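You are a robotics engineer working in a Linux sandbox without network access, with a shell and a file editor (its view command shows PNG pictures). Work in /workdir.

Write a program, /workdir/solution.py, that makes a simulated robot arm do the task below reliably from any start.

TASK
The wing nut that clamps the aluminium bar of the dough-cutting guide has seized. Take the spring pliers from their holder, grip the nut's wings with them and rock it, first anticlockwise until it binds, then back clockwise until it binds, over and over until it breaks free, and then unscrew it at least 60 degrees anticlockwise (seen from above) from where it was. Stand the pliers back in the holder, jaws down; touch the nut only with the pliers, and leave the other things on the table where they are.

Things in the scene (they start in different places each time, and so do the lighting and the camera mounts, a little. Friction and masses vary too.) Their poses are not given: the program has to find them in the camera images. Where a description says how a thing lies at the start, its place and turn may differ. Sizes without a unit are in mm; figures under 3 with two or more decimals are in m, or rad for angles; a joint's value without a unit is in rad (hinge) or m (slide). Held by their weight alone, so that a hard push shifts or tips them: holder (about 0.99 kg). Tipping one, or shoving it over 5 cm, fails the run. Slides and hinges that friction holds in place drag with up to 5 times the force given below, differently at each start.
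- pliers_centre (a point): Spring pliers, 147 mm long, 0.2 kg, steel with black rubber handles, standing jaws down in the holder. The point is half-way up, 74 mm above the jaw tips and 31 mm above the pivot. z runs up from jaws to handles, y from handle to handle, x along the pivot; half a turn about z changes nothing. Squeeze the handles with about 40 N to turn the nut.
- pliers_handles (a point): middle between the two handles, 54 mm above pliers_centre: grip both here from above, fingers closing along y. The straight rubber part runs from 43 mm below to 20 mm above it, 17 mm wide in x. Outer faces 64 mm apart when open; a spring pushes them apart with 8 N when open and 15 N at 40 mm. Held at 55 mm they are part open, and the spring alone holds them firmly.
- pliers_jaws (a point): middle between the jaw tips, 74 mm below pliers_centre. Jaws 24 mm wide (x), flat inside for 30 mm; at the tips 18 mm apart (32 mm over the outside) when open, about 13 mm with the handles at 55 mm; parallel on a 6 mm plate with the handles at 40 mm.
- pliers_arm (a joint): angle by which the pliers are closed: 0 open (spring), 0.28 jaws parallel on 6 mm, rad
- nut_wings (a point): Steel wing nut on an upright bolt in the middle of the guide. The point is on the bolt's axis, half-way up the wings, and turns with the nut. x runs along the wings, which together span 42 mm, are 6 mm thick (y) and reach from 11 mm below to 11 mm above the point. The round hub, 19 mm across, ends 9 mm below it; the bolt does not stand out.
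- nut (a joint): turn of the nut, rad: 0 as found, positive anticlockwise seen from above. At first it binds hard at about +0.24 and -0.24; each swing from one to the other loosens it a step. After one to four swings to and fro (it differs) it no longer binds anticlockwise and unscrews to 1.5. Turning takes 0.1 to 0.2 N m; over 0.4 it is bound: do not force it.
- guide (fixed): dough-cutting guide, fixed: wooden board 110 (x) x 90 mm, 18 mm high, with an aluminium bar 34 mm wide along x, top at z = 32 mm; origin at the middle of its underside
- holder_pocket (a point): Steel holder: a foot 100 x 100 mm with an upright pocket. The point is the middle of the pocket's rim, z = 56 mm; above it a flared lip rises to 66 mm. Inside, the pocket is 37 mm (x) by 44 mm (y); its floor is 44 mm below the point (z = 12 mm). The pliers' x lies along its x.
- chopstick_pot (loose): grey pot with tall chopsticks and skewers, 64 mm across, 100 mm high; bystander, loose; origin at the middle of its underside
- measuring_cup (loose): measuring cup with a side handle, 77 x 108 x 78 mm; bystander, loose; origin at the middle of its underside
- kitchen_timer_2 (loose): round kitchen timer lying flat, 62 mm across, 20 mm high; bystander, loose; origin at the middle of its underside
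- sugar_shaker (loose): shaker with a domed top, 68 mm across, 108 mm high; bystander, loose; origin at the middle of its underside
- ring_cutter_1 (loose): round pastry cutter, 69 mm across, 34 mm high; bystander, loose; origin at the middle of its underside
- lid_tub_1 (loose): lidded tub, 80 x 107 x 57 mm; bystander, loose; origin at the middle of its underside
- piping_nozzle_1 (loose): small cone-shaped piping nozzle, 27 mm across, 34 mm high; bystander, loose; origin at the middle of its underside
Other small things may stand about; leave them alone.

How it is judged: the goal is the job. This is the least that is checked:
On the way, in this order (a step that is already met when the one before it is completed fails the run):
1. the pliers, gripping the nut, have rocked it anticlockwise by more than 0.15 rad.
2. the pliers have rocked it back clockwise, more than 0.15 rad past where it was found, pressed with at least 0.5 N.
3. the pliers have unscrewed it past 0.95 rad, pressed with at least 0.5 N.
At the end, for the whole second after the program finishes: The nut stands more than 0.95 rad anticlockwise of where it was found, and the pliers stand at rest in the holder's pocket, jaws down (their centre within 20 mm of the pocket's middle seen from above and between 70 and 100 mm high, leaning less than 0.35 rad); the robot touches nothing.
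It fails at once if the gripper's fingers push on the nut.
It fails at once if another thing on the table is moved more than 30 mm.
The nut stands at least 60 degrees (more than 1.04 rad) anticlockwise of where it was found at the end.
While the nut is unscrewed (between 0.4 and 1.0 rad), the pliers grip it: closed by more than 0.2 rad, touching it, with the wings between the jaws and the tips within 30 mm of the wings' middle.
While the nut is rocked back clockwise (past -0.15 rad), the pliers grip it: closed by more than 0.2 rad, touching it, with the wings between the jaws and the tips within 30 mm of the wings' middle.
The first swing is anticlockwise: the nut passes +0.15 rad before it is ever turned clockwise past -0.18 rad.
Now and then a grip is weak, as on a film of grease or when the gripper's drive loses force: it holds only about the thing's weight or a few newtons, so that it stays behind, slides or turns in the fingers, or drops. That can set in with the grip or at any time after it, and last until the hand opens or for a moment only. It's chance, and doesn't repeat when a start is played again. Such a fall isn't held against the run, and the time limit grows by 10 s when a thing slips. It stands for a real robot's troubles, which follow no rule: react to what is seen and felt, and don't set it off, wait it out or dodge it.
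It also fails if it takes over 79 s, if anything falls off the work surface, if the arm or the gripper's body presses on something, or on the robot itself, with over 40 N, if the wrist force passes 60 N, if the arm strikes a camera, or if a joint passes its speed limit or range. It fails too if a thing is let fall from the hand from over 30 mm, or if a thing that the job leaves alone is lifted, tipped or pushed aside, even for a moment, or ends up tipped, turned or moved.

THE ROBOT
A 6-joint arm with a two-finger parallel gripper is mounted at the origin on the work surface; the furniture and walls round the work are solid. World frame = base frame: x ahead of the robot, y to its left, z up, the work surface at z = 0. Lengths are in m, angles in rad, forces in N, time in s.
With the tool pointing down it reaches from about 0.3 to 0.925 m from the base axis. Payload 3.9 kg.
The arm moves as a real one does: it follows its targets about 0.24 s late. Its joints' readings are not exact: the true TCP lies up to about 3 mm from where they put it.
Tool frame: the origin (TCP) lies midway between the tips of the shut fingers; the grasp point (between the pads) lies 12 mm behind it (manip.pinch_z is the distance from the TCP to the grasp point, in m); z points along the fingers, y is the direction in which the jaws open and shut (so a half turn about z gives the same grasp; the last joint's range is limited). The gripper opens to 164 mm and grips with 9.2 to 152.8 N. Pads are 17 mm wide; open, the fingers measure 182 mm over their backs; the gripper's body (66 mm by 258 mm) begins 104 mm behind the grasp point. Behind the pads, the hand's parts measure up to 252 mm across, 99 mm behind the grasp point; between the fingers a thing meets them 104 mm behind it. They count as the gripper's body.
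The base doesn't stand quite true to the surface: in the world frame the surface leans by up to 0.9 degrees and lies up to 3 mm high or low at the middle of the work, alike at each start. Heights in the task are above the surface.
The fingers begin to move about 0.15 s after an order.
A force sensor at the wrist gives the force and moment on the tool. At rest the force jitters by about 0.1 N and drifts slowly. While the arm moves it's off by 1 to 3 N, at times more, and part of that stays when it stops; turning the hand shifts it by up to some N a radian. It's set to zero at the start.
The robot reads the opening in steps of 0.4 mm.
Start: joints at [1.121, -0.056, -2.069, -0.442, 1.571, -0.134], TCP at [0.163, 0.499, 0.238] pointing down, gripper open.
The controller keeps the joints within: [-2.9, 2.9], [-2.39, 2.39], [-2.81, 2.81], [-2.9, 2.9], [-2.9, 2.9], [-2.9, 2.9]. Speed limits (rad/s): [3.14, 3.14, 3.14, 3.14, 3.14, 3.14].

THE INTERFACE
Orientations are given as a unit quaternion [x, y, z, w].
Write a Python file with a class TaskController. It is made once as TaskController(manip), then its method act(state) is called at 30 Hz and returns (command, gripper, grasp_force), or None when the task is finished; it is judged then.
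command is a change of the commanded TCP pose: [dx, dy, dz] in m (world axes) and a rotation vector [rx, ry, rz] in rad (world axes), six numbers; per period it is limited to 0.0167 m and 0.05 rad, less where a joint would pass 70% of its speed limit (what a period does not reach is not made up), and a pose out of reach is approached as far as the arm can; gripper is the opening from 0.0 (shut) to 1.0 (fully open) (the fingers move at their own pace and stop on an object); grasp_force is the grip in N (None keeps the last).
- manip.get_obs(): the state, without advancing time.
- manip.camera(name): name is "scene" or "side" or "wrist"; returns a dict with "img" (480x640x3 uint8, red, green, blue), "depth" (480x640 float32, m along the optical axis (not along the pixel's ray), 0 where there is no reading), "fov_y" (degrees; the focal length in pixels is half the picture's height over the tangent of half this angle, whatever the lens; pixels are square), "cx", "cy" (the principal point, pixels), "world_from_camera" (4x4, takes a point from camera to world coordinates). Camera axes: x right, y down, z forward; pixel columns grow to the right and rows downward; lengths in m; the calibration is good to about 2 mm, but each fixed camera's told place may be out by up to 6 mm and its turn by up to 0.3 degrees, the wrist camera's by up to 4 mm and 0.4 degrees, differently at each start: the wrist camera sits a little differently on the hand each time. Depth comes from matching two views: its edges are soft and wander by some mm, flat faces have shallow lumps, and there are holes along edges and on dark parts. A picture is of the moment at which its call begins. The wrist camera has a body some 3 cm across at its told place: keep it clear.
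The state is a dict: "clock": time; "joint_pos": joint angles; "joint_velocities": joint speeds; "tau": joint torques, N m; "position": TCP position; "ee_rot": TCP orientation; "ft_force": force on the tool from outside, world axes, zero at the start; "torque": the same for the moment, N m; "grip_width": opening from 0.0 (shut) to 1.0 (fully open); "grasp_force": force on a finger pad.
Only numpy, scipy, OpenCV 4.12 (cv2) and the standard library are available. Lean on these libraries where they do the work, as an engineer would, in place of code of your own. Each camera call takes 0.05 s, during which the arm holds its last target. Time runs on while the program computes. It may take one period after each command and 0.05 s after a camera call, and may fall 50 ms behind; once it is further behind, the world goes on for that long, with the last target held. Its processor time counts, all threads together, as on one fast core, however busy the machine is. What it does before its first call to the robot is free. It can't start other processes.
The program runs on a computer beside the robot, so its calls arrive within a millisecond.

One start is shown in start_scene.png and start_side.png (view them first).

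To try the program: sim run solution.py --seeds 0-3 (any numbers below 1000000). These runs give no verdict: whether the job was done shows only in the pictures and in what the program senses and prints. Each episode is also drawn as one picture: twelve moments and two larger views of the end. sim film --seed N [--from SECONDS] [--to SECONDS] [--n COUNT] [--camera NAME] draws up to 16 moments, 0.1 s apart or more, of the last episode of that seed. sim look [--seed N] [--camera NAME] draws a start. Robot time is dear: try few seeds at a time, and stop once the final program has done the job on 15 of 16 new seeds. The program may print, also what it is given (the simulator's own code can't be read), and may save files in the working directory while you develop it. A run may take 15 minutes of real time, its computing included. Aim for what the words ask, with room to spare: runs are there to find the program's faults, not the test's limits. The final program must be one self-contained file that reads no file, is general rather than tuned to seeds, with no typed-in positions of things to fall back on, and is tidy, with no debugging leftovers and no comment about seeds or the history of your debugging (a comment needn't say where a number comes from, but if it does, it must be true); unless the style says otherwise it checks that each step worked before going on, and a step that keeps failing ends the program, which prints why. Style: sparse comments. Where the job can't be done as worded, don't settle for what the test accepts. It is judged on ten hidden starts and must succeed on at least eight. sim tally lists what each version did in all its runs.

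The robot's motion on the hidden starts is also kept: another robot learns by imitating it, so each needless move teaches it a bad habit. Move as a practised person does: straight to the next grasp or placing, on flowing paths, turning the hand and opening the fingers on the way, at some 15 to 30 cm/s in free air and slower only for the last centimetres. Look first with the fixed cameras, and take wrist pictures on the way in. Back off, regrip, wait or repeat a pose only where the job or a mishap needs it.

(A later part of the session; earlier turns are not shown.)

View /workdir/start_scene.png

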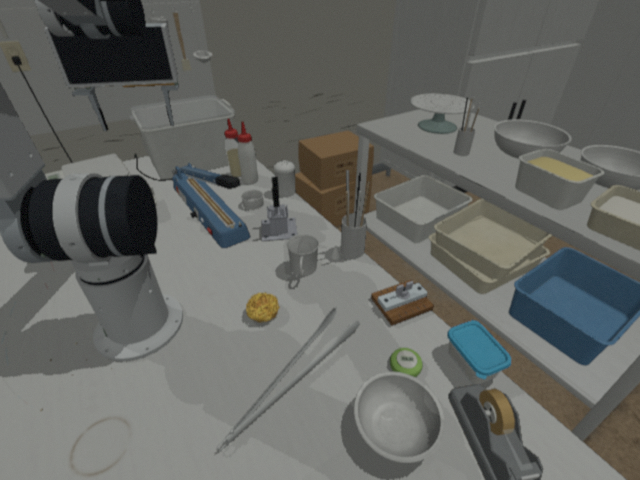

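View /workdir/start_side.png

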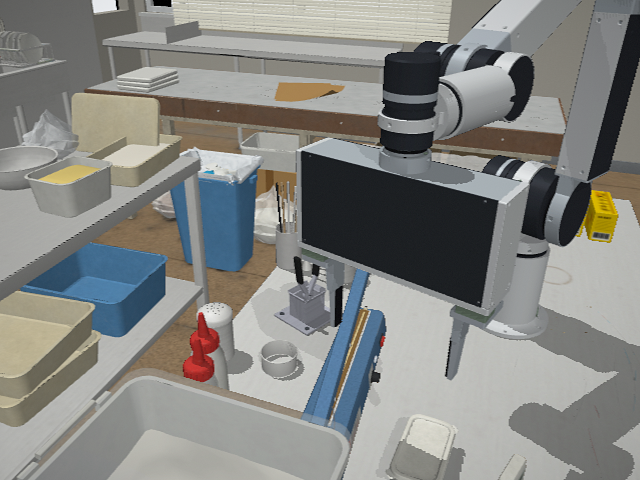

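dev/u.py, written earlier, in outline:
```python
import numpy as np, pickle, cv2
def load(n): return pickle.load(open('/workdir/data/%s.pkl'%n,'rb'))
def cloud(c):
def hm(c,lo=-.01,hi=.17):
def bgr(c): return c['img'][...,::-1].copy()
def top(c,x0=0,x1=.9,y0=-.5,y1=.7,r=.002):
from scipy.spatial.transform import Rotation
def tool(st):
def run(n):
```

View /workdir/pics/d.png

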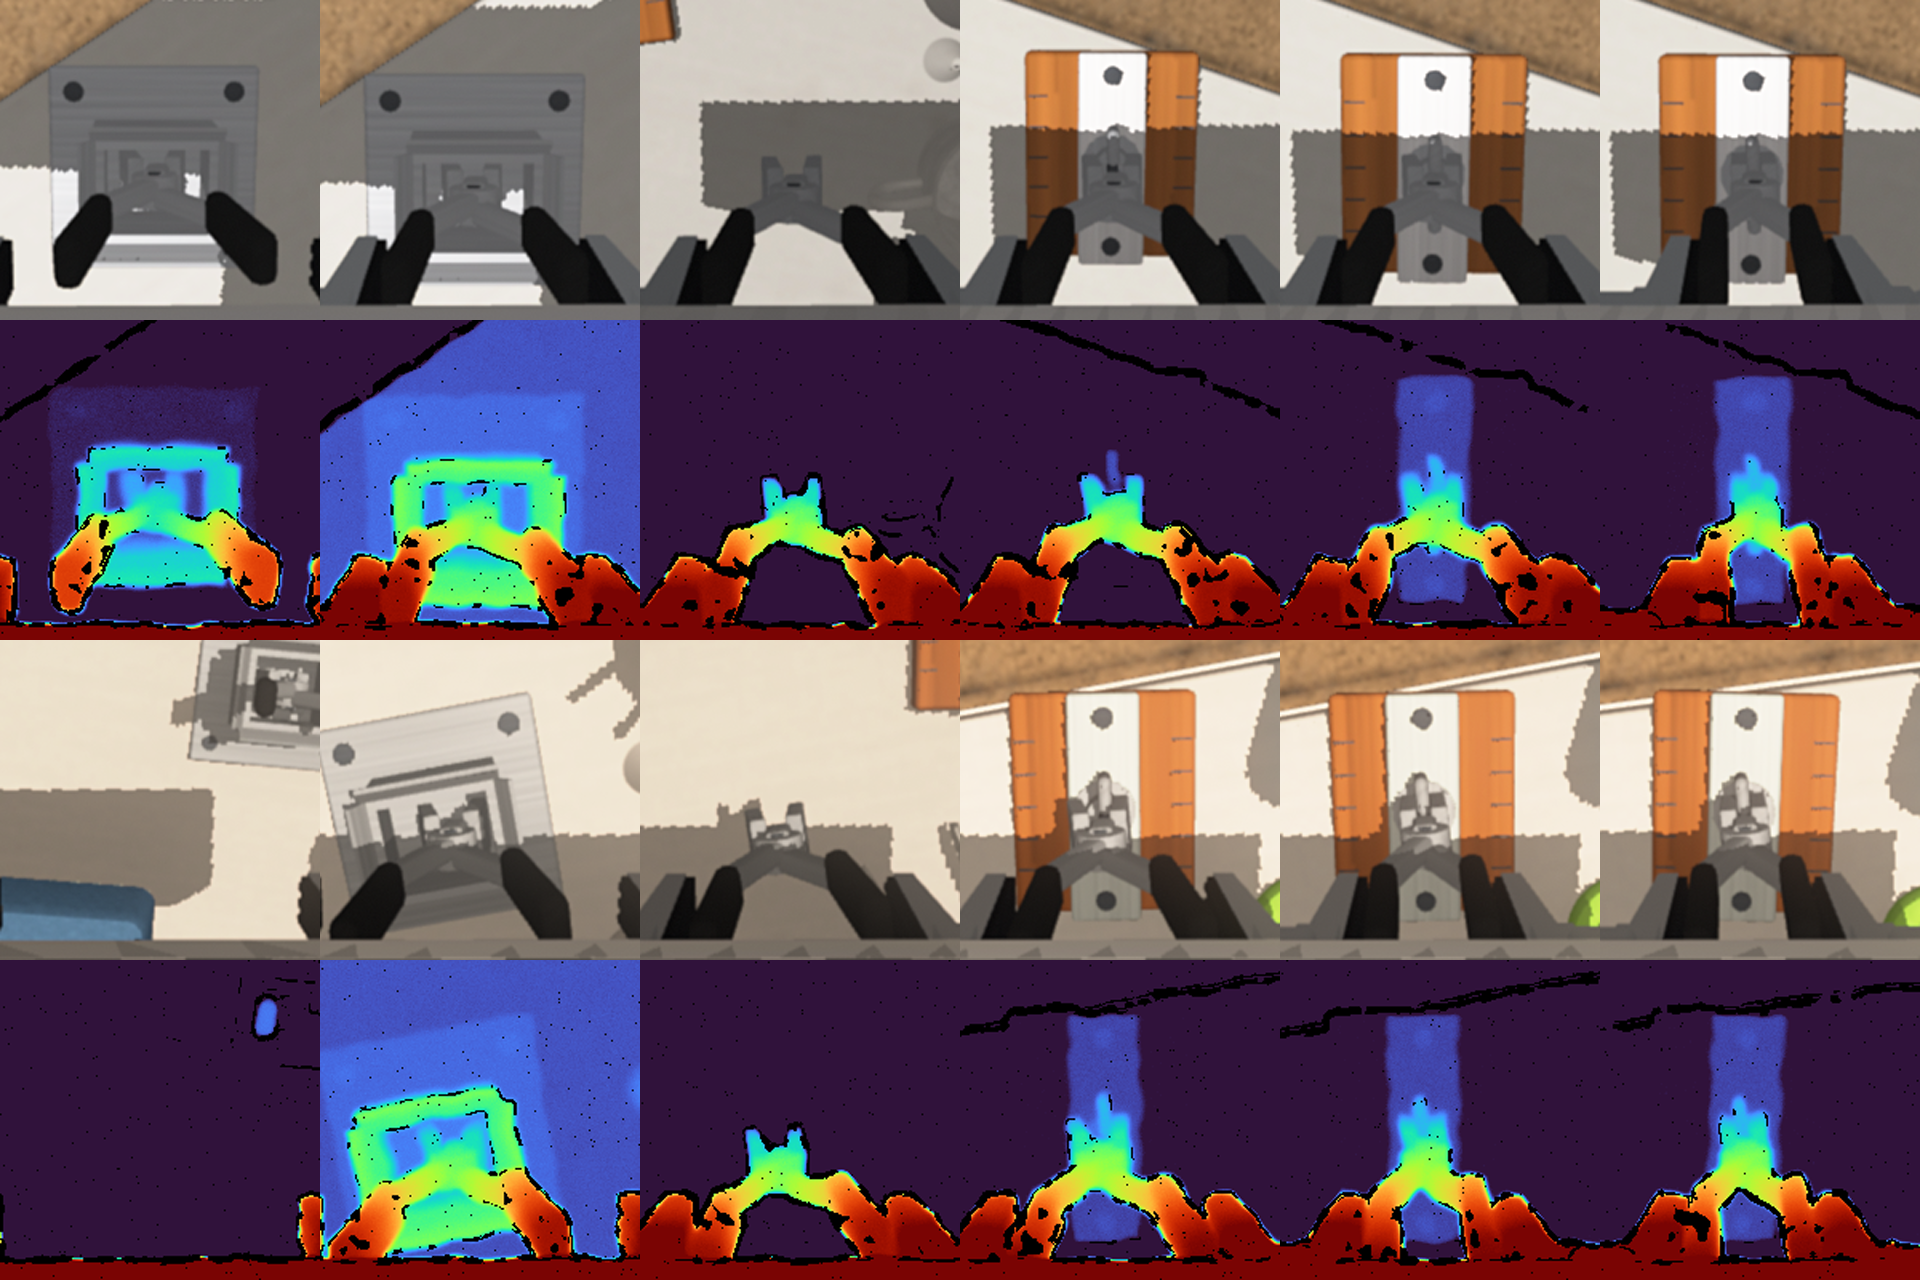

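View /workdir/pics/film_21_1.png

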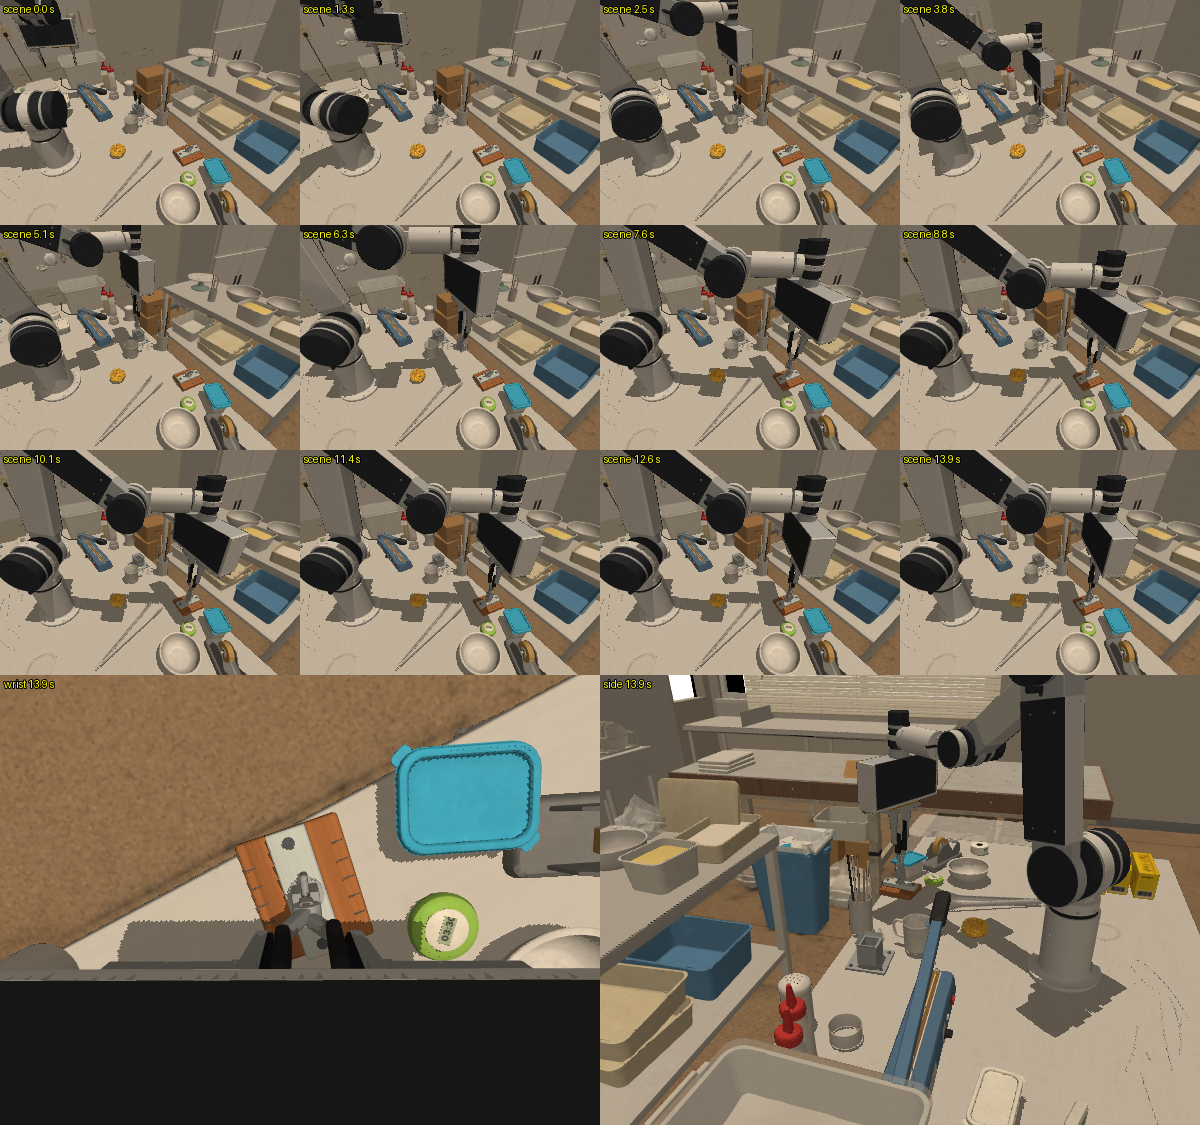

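```bash
cd /workdir/dev; python3 -c "
from u import *
trace(1,9.8,10.3,1);print(); trace(1,12.0,13.3,1);print(); trace(1,13.6,14,1);print(); trace(0,12.1,13,1)
C,S=run(1);W=[c for c in C if c[0]=='wrist']
z=lambda im:cv2.resize(im[150:310,250:400],None,fx=3,fy=3,interpolation=cv2.INTER_CUBIC)
a=np.hstack([z(bgr(c[2])) for c in W[-4:]])
b=np.hstack([cv2.resize(bgr(c[2])[260:350,230:330],(450,405),interpolation=cv2.INTER_CUBIC) for c in run(0)[0] if c[0]=='side']+[np.zeros((405,450,3),'u1')])
cv2.imwrite('../pics/d.png',np.vstack([a,b]))
"
```

View /workdir/pics/d.png

```text
9.80 c 496.8 -300.3 167.1 -0.127 p 497.0 -300.6 167.9 -0.168 F -2.2 -5.1 1.9 T -1.91 0.30 -0.19 w 30 37.8 g 39.4
9.83 c 496.8 -300.3 167.1 -0.120 p 497.0 -300.5 167.9 -0.164 F -1.8 -5.0 1.6 T -1.91 0.30 -0.19 w 30 37.8 g 39.4
9.87 c 496.8 -300.3 167.1 -0.114 p 497.0 -300.6 167.9 -0.160 F -1.6 -5.0 1.4 T -1.92 0.29 -0.19 w 30 37.8 g 39.4
9.90 c 496.8 -300.3 167.1 -0.107 p 497.0 -300.5 167.9 -0.155 F -2.0 -4.9 1.2 T -1.93 0.28 -0.20 w 30 37.8 g 39.4
9.93 c 496.8 -300.3 167.1 -0.100 p 497.0 -300.6 167.9 -0.149 F -1.6 -4.8 1.2 T -1.93 0.28 -0.21 w 30 37.8 g 39.4
9.97 c 496.8 -300.3 167.1 -0.094 p 497.0 -300.6 167.9 -0.144 F -1.9 -5.0 0.7 T -1.93 0.28 -0.25 w 30 37.8 g 39.3
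10.00 c 496.8 -300.3 167.1 -0.087 p 496.9 -300.6 167.9 -0.138 F -1.3 -4.8 1.0 T -1.93 0.26 -0.28 w 30 37.8 g 39.3
10.03 c 496.8 -300.3 167.1 -0.080 p 497.0 -300.5 167.9 -0.132 F -1.2 -5.0 1.2 T -1.92 0.23 -0.30 w 30 37.8 g 39.3
10.07 c 496.8 -300.3 167.1 -0.087 p 497.0 -300.6 167.9 -0.126 F -0.9 -4.9 1.1 T -1.94 0.20 -0.36 w 30 37.8 g 39.2
10.15 c 496.8 -300.3 167.1 -0.094 p 497.0 -300.5 167.9 -0.110 F -1.0 -5.3 1.9 T -2.02 0.21 -0.19 w 30 37.8 g 39.4
10.18 c 496.8 -300.3 167.1 -0.100 p 497.0 -300.6 167.9 -0.104 F -1.0 -4.9 1.8 T -2.03 0.21 -0.18 w 30 37.8 g 39.4
10.22 c 496.8 -300.3 167.1 -0.107 p 497.0 -300.5 167.9 -0.100 F -0.8 -5.6 1.2 T -2.04 0.20 -0.19 w 30 37.8 g 39.4
10.25 c 496.8 -300.3 167.1 -0.114 p 497.0 -300.5 167.9 -0.097 F -1.1 -5.4 1.1 T -2.05 0.20 -0.18 w 30 37.8 g 39.4
10.28 c 496.8 -300.3 167.1 -0.120 p 497.0 -300.6 167.9 -0.096 F -1.0 -5.4 1.0 T -2.04 0.20 -0.18 w 30 37.8 g 39.4

12.02 c 496.8 -300.3 167.1 -0.467 p 497.0 -300.4 167.8 -0.415 F -1.9 -4.8 5.0 T -1.78 0.70 0.16 w 30 37.8 g 39.9
12.05 c 496.8 -300.3 167.1 -0.474 p 497.0 -300.4 167.9 -0.422 F -2.4 -4.6 5.4 T -1.76 0.71 0.15 w 30 37.8 g 39.9
12.08 c 496.8 -300.3 167.1 -0.480 p 497.0 -300.4 167.9 -0.428 F -2.5 -4.4 4.9 T -1.76 0.72 0.16 w 30 37.8 g 39.9
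12.12 c 496.8 -300.3 167.1 -0.487 p 497.0 -300.4 167.9 -0.435 F -2.6 -4.1 5.2 T -1.75 0.73 0.19 w 30 37.8 g 39.9
12.15 c 496.8 -300.3 167.1 -0.494 p 497.0 -300.4 167.9 -0.442 F -2.8 -4.2 5.2 T -1.75 0.75 0.22 w 30 37.8 g 39.9
12.18 c 496.8 -300.3 167.1 -0.500 p 496.9 -300.5 167.9 -0.448 F -3.0 -4.2 5.5 T -1.73 0.76 0.24 w 30 37.8 g 40.0
12.22 c 496.8 -300.3 167.1 -0.507 p 497.0 -300.4 167.9 -0.455 F -2.6 -4.0 5.8 T -1.74 0.77 0.30 w 30 37.8 g 40.0
12.25 c 496.8 -300.3 167.1 -0.514 p 497.0 -300.4 167.9 -0.461 F -3.0 -3.9 5.5 T -1.73 0.77 0.33 w 30 37.8 g 40.1
12.28 c 496.8 -300.3 167.1 -0.507 p 497.0 -300.4 167.8 -0.468 F -2.7 -4.5 4.5 T -1.71 0.64 0.38 w 30 37.8 g 40.1
12.37 c 496.8 -300.3 167.1 -0.500 p 496.9 -300.3 167.7 -0.485 F -3.6 -4.1 4.7 T -1.66 0.90 0.18 w 30 37.8 g 39.8
12.40 c 496.8 -300.3 167.1 -0.494 p 496.9 -300.3 167.7 -0.491 F -3.3 -4.3 5.0 T -1.66 0.88 0.15 w 30 37.8 g 39.8
12.43 c 496.8 -300.3 167.1 -0.487 p 496.8 -300.3 167.7 -0.496 F -3.6 -4.3 5.1 T -1.65 0.89 0.15 w 30 37.8 g 39.9
12.47 c 496.8 -300.3 167.1 -0.480 p 496.9 -300.3 167.7 -0.498 F -3.6 -3.7 5.2 T -1.66 0.89 0.16 w 30 37.8 g 39.9
12.50 c 496.8 -300.3 167.1 -0.474 p 496.8 -300.3 167.7 -0.499 F -3.6 -3.7 5.1 T -1.67 0.90 0.17 w 30 37.8 g 39.9
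12.53 c 496.8 -300.3 167.1 -0.467 p 496.9 -300.3 167.7 -0.499 F -3.7 -3.9 5.0 T -1.68 0.92 0.17 w 30 37.8 g 39.9
12.57 c 496.8 -300.3 167.1 -0.460 p 496.9 -300.3 167.7 -0.498 F -3.5 -3.8 5.2 T -1.68 0.92 0.14 w 30 37.8 g 39.8
12.60 c 496.8 -300.3 167.1 -0.454 p 496.9 -300.3 167.7 -0.496 F -3.7 -3.7 5.2 T -1.68 0.92 0.07 w 30 37.8 g 39.7
12.63 c 496.8 -300.3 167.1 -0.447 p 496.8 -300.2 167.6 -0.492 F -3.7 -3.7 5.4 T -1.70 0.92 -0.03 w 30 37.8 g 39.6
12.67 c 496.8 -300.3 167.1 -0.440 p 496.9 -300.3 167.7 -0.488 F -3.6 -3.8 5.4 T -1.71 0.92 -0.15 w 30 37.8 g 39.5
12.70 c 496.8 -300.3 167.1 -0.434 p 496.9 -300.3 167.8 -0.483 F -3.8 -3.9 5.4 T -1.72 0.93 -0.18 w 30 37.8 g 39.4
12.73 c 496.8 -300.3 167.1 -0.427 p 496.8 -300.3 167.7 -0.478 F -3.8 -4.3 5.2 T -1.74 0.93 -0.19 w 30 37.8 g 39.4
12.77 c 496.8 -300.3 167.1 -0.420 p 496.9 -300.3 167.7 -0.472 F -4.1 -4.4 5.1 T -1.76 0.92 -0.18 w 30 37.8 g 39.4
12.80 c 496.8 -300.3 167.1 -0.414 p 496.9 -300.3 167.7 -0.466 F -3.6 -4.2 4.6 T -1.76 0.91 -0.20 w 30 37.8 g 39.4
12.83 c 496.8 -300.3 167.1 -0.407 p 496.9 -300.3 167.7 -0.460 F -3.2 -4.3 4.6 T -1.77 0.91 -0.17 w 30 37.8 g 39.4
12.87 c 496.8 -300.3 167.1 -0.400 p 496.9 -300.3 167.7 -0.454 F -3.2 -4.2 4.3 T -1.79 0.90 -0.19 w 30 37.8 g 39.4
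12.90 c 496.8 -300.3 167.1 -0.394 p 496.8 -300.3 167.7 -0.448 F -2.5 -4.0 4.4 T -1.79 0.90 -0.21 w 30 37.8 g 39.4
12.93 c 496.8 -300.3 167.1 -0.387 p 496.9 -300.3 167.7 -0.441 F -2.8 -4.1 4.6 T -1.81 0.88 -0.23 w 30 37.8 g 39.4
12.97 c 496.8 -300.3 167.1 -0.380 p 496.8 -300.3 167.7 -0.435 F -3.2 -4.2 4.7 T -1.82 0.88 -0.27 w 30 37.8 g 39.3
13.00 c 496.8 -300.3 167.1 -0.374 p 496.9 -300.3 167.7 -0.428 F -3.1 -5.2 4.7 T -1.84 0.85 -0.30 w 30 37.8 g 39.3
13.03 c 496.8 -300.3 167.1 -0.367 p 496.9 -300.3 167.8 -0.422 F -3.3 -4.5 4.8 T -1.84 0.84 -0.32 w 30 37.8 g 39.3
13.07 c 496.8 -300.3 167.1 -0.374 p 496.8 -300.3 167.7 -0.415 F -3.3 -4.3 4.6 T -1.82 0.86 -0.36 w 30 37.8 g 39.2
13.15 c 496.8 -300.3 167.1 -0.380 p 496.7 -300.2 167.6 -0.398 F -2.1 -5.1 1.7 T -2.11 0.49 -0.19 w 30 37.8 g 39.5
13.18 c 496.8 -300.3 167.1 -0.387 p 496.8 -300.2 167.6 -0.393 F -2.0 -5.1 1.4 T -2.12 0.50 -0.19 w 30 37.8 g 39.5
13.22 c 496.8 -300.3 167.1 -0.394 p 496.8 -300.2 167.6 -0.388 F -1.7 -5.6 1.8 T -2.13 0.50 -0.19 w 30 37.8 g 39.5
13.25 c 496.8 -300.3 167.1 -0.400 p 496.8 -300.2 167.6 -0.385 F -1.7 -4.9 1.5 T -2.12 0.49 -0.17 w 30 37.8 g 39.5
13.28 c 496.8 -300.3 167.1 -0.407 p 496.8 -300.2 167.6 -0.384 F -1.8 -5.0 1.4 T -2.12 0.48 -0.18 w 30 37.8 g 39.5

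13.62 c 496.8 -300.3 167.1 -0.474 p 496.8 -300.2 167.6 -0.424 F -2.4 -5.0 0.8 T -1.97 0.53 0.16 w 30 37.8 g 39.9
13.65 c 496.8 -300.3 167.1 -0.480 p 496.8 -300.2 167.6 -0.430 F -1.7 -4.8 0.8 T -1.95 0.54 0.17 w 30 37.8 g 39.9
13.68 c 496.8 -300.3 167.1 -0.487 p 496.8 -300.2 167.6 -0.436 F -1.8 -5.0 1.0 T -1.93 0.53 0.18 w 30 37.8 g 39.9
13.72 c 496.8 -300.3 167.1 -0.494 p 496.8 -300.2 167.6 -0.442 F -2.6 -4.7 0.8 T -1.94 0.57 0.21 w 30 37.8 g 39.9
13.75 c 496.8 -300.3 167.1 -0.500 p 496.8 -300.2 167.6 -0.449 F -1.9 -4.7 1.3 T -1.92 0.58 0.25 w 30 37.8 g 40.0
13.78 c 496.8 -300.3 167.1 -0.507 p 496.7 -300.2 167.6 -0.455 F -2.2 -4.9 1.0 T -1.91 0.58 0.27 w 30 37.8 g 40.0
13.82 c 496.8 -300.3 167.1 -0.514 p 496.8 -300.2 167.6 -0.462 F -1.6 -5.1 0.6 T -1.91 0.58 0.31 w 30 37.8 g 40.1

12.12 c 491.6 191.5 167.3 0.561 p 492.1 191.5 168.0 0.509 F 1.4 -1.8 5.4 T -0.52 -0.29 -0.19 w 30 37.4 g 39.9
12.15 c 491.6 191.5 167.3 0.568 p 492.1 191.6 168.0 0.515 F 1.7 -1.9 5.1 T -0.53 -0.29 -0.19 w 30 37.4 g 39.9
12.18 c 491.6 191.5 167.3 0.574 p 492.1 191.6 168.0 0.522 F 1.2 -1.7 5.1 T -0.52 -0.28 -0.20 w 30 37.4 g 39.9
12.22 c 491.6 191.5 167.3 0.581 p 492.1 191.6 168.1 0.529 F 0.9 -1.8 5.4 T -0.51 -0.26 -0.20 w 30 37.4 g 39.9
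12.25 c 491.6 191.5 167.3 0.588 p 492.1 191.6 168.1 0.535 F 0.9 -1.1 5.4 T -0.49 -0.25 -0.24 w 30 37.4 g 39.9
12.28 c 491.6 191.5 167.3 0.594 p 492.1 191.6 168.0 0.542 F 0.7 -1.4 5.2 T -0.48 -0.24 -0.27 w 30 37.4 g 39.9
12.32 c 491.6 191.5 167.3 0.601 p 492.1 191.6 168.0 0.548 F 1.0 -1.2 5.2 T -0.47 -0.24 -0.33 w 30 37.4 g 39.9
```

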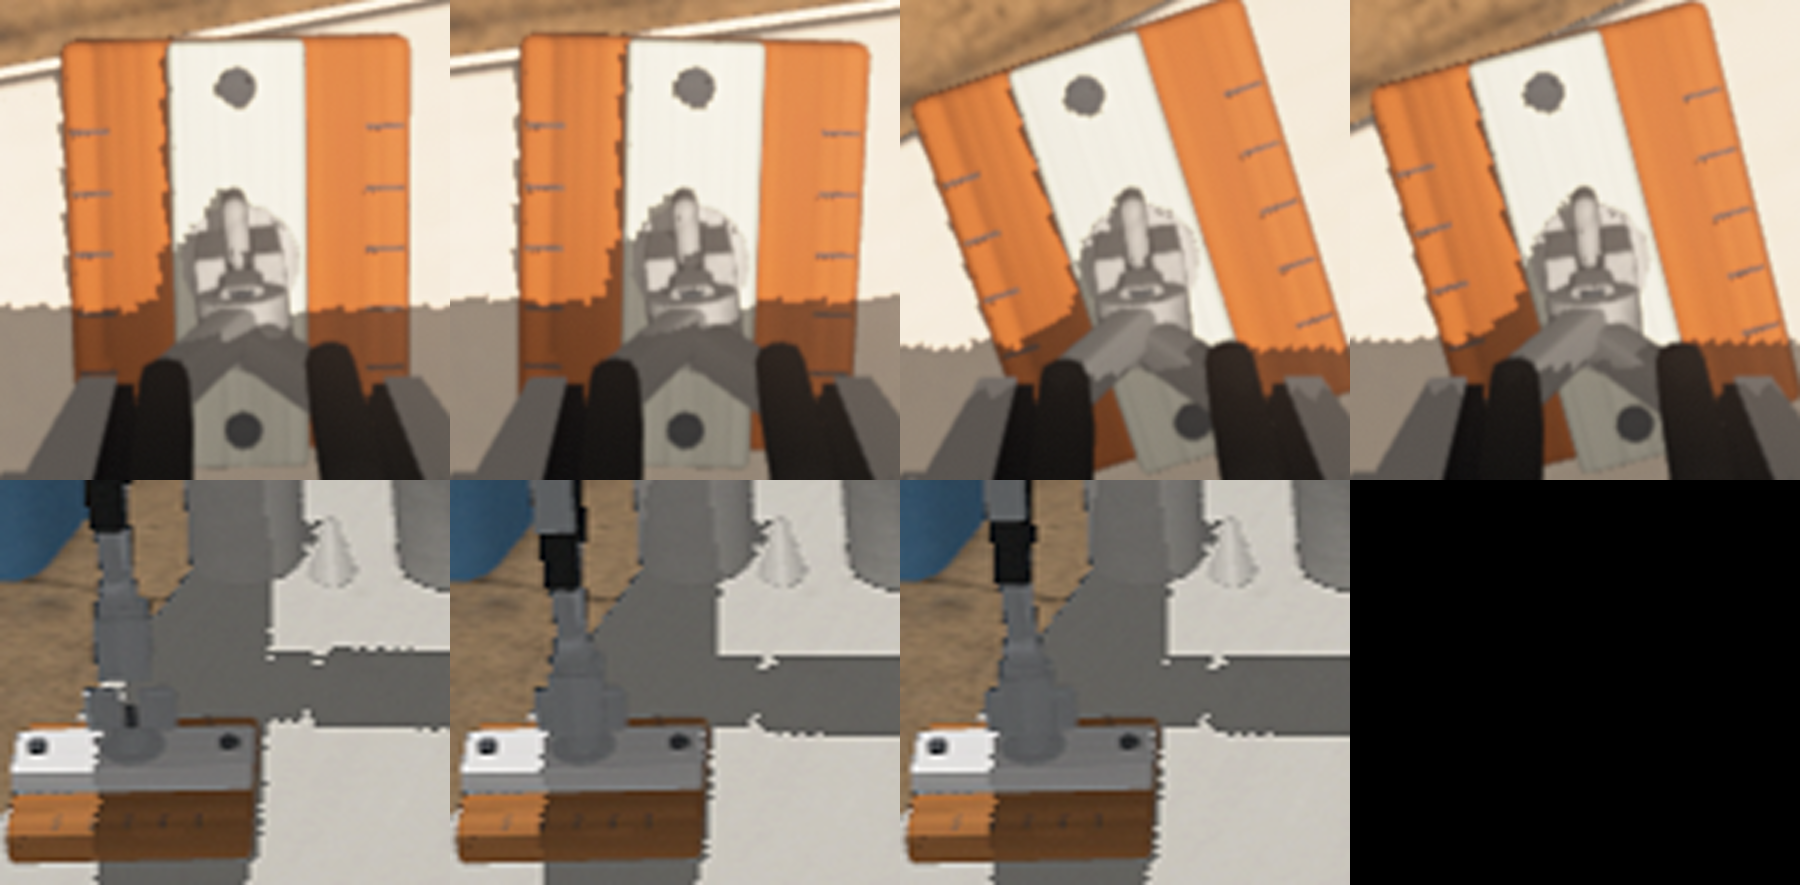

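```bash
cd /workdir/dev; cat > t2.py <<'E'
from u import *
np.set_printoptions(threshold=100000,linewidth=260)
C,S=run(0)
c=[c for c in C if c[0]=='wrist' and 7.5<c[1]['clock']<7.8][0]
T=np.linalg.inv(tool(c[1]))@c[2]['world_from_camera']; T[:3,3]-=[-.0028,.0023,0]
P,ok=cloud(dict(c[2],world_from_camera=T))
for k in (2,0): print((np.where(ok&(P[...,2]<.2),P[...,k],0)[222:274:2,310:360:2]*1000).round().astype(int))
print((P[238,310:360:2,1]*1000).round())
E
python3 t2.py
```

```text
[[  0   0   0   0   0   0   0   0   0   0   0   0   0   0   0   0   0   0   0   0   0   0   0   0   0]
 [  0   0   0   0   0   0   0   0   0   0   0   0   0   0   0   0   0   0   0   0   0   0   0   0   0]
 [  0   0   0   0   0   0   0   0   0   0   0   0   0   0   0   0   0   0   0   0   0   0   0   0   0]
 [  0   0   0   0 149 146 150 166   0   0   0   0   0   0   0   0   0 165   0   0   0   0   0   0   0]
 [  0   0   0 145   0 112 114 123   0   0   0   0   0   0   0   0   0   0 112 111 113   0   0   0   0]
 [  0   0   0 140 106 102 101 105 124 168   0   0   0   0   0   0   0   0 102 101 106 140   0   0   0]
 [  0   0   0 144 104  97  96  97 103 141   0   0   0   0   0   0   0   0  97  95 101 134   0   0   0]
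 [  0   0   0 149 105  93  93  92  97 123   0   0   0   0   0   0   0 103  93  94  96 130   0   0   0]
 [  0   0   0 159 106  94  91  91  94 115   0   0   0   0   0   0   0  94  92  92  95 127   0   0   0]
 [  0   0   0   0 108  93  90  90  94 111   0 123 106 100  98  95  92  91  91  90  95 124   0   0   0]
 [  0   0   0   0 114  93  92  91  92 102 107  91  86  85  83  84  85  88  91  91  96   0   0   0   0]
 [  0   0   0   0 116  95  92  90  91  91  89  81  79  80  78  79  82  85  86  88  94   0   0   0   0]
 [  0   0   0   0 122  94  91  90  88  85  81  78  78  78  77  77  76  79  80  81  89   0   0   0   0]
 [  0   0   0   0 127  96  88  82  81  79  75  74  74  75  74  73  74  74  75  75  81 105   0   0   0]
 [  0   0   0   0 130  97  83  76  76  73  72  73  72  72  71  71  72  73  73  76  80 100   0   0   0]
 [  0   0   0   0 135  97  80  70  69  67  68  67  67  68  71  70  72  72  72  74   0  96   0   0   0]
 [  0   0   0 160 112  77  66  62  60  60  61  64  66  67  70  69  70  71  71  73  76  92   0   0   0]
 [  0   0  97  78  65  57  55  56  56  57  60  63  64  68  69  67  68  68  68  68  71  85   0   0   0]
 [ 70  60  53  51  49  48  50  52  55  57  60  62  65  66  66  66  65  63  62  62  64  71   0   0   0]
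 [ 44  43  44  45  47  46  48  51  54  58  59  62  64  64  66  65  62  61  61  59  59  60  71  96   0]
 [ 39  41  42  43  45  46  48  52  54  57  59  61  66  66  65  63  62  61  58  57  56  55  56  58  67]
 [ 34  38  40  42  44  48  49  52  55  57  61  64  66  67  67  65  61  59  57  55  54  52  50  50  49]
 [ 32  36  39  41  44  47  50  54  58  62  65  67  68  67  66  64  61  60  56  55  52  50  49  48  46]
 [ 30  36  38  41  43  49  57  77   0   0  83  76  74  70  69  65  63  59  56  52  50  50  49  45  44]
 [ 30  36  39  41  45   0   0   0   0   0   0   0 121 109 103  91  74  63  56  53  51  48  46  47  43]
 [ 32  36  39  44   0   0   0   0   0   0   0   0   0   0   0   0   0  95  68  58  52  50  48  45  43]]
[[  0   0   0   0   0   0   0   0   0   0   0   0   0   0   0   0   0   0   0   0   0   0   0   0   0]
 [  0   0   0   0   0   0   0   0   0   0   0   0   0   0   0   0   0   0   0   0   0   0   0   0   0]
 [  0   0   0   0   0   0   0   0   0   0   0   0   0   0   0   0   0   0   0   0   0   0   0   0   0]
 [  0   0   0   0   6   6   5   3   0   0   0   0   0   0   0   0   0   3   0   0   0   0   0   0   0]
 [  0   0   0   5   0  11  10   9   0   0   0   0   0   0   0   0   0   0  11  11  11   0   0   0   0]
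 [  0   0   0   4  11  11  12  11   7  -1   0   0   0   0   0   0   0   0  11  12  11   4   0   0   0]
 [  0   0   0   2  10  11  11  11  10   3   0   0   0   0   0   0   0   0  11  11  10   4   0   0   0]
 [  0   0   0  -1   8  10  10  11  10   4   0   0   0   0   0   0   0   8  10  10  10   3   0   0   0]
 [  0   0   0  -4   6   9   9   9   9   5   0   0   0   0   0   0   0   9   9   9   9   2   0   0   0]
 [  0   0   0   0   5   8   8   8   7   4   0   1   5   6   7   7   8   8   8   8   7   1   0   0   0]
 [  0   0   0   0   2   6   7   7   7   4   3   7   8   8   8   8   8   7   7   7   6   0   0   0   0]
 [  0   0   0   0   0   5   5   6   5   5   6   7   8   8   8   8   7   7   6   6   5   0   0   0   0]
 [  0   0   0   0  -3   3   4   4   5   5   6   7   7   7   7   7   7   7   6   6   4   0   0   0   0]
 [  0   0   0   0  -5   2   3   5   5   5   6   6   6   6   6   7   6   7   6   6   5   0   0   0   0]
 [  0   0   0   0  -8   0   3   5   5   5   5   5   6   6   6   6   6   5   5   5   4  -1   0   0   0]
 [  0   0   0   0 -10  -1   2   5   5   5   5   5   5   5   5   5   4   4   4   4   0  -1   0   0   0]
 [  0   0   0 -18  -6   2   4   5   6   6   6   5   4   4   3   4   3   3   3   3   2  -2   0   0   0]
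 [  0   0  -4   0   3   5   6   6   6   5   5   4   4   3   2   3   3   3   3   3   2  -1   0   0   0]
 [  1   3   5   6   6   6   6   5   5   4   3   3   2   2   2   2   2   3   3   3   2   1   0   0   0]
 [  6   6   6   6   5   6   5   4   3   3   2   2   1   1   1   1   2   2   2   2   2   2  -1  -7   0]
 [  6   6   5   5   5   4   4   3   2   2   1   0  -1  -1   0   0   0   1   1   2   2   2   2   1  -1]
 [  6   5   5   4   4   3   2   2   1   0  -1  -1  -2  -2  -2  -2  -1   0   0   1   1   2   2   2   2]
 [  6   5   4   3   3   2   1   0  -1  -2  -3  -4  -4  -4  -3  -3  -2  -2  -1   0   0   1   1   1   2]
 [  5   4   3   2   2   0  -2  -7   0   0  -9  -7  -7  -6  -5  -4  -4  -3  -2  -1   0   0   0   1   1]
 [  4   2   1   1   0   0   0   0   0   0   0   0 -21 -17 -16 -13  -8  -5  -3  -2  -2  -1   0  -1   0]
 [  2   1   0  -1   0   0   0   0   0   0   0   0   0   0   0   0   0 -15  -8  -5  -3  -3  -2  -1  -1]]
[-22. -20. -18. -15. -12. -11. -10.  -8.  -7.  -5.  -9.  -9.  -9.  -9.  -9.  -9.  -9.   5.   6.   8.   9.  12.  -9.  23.  25.]
```

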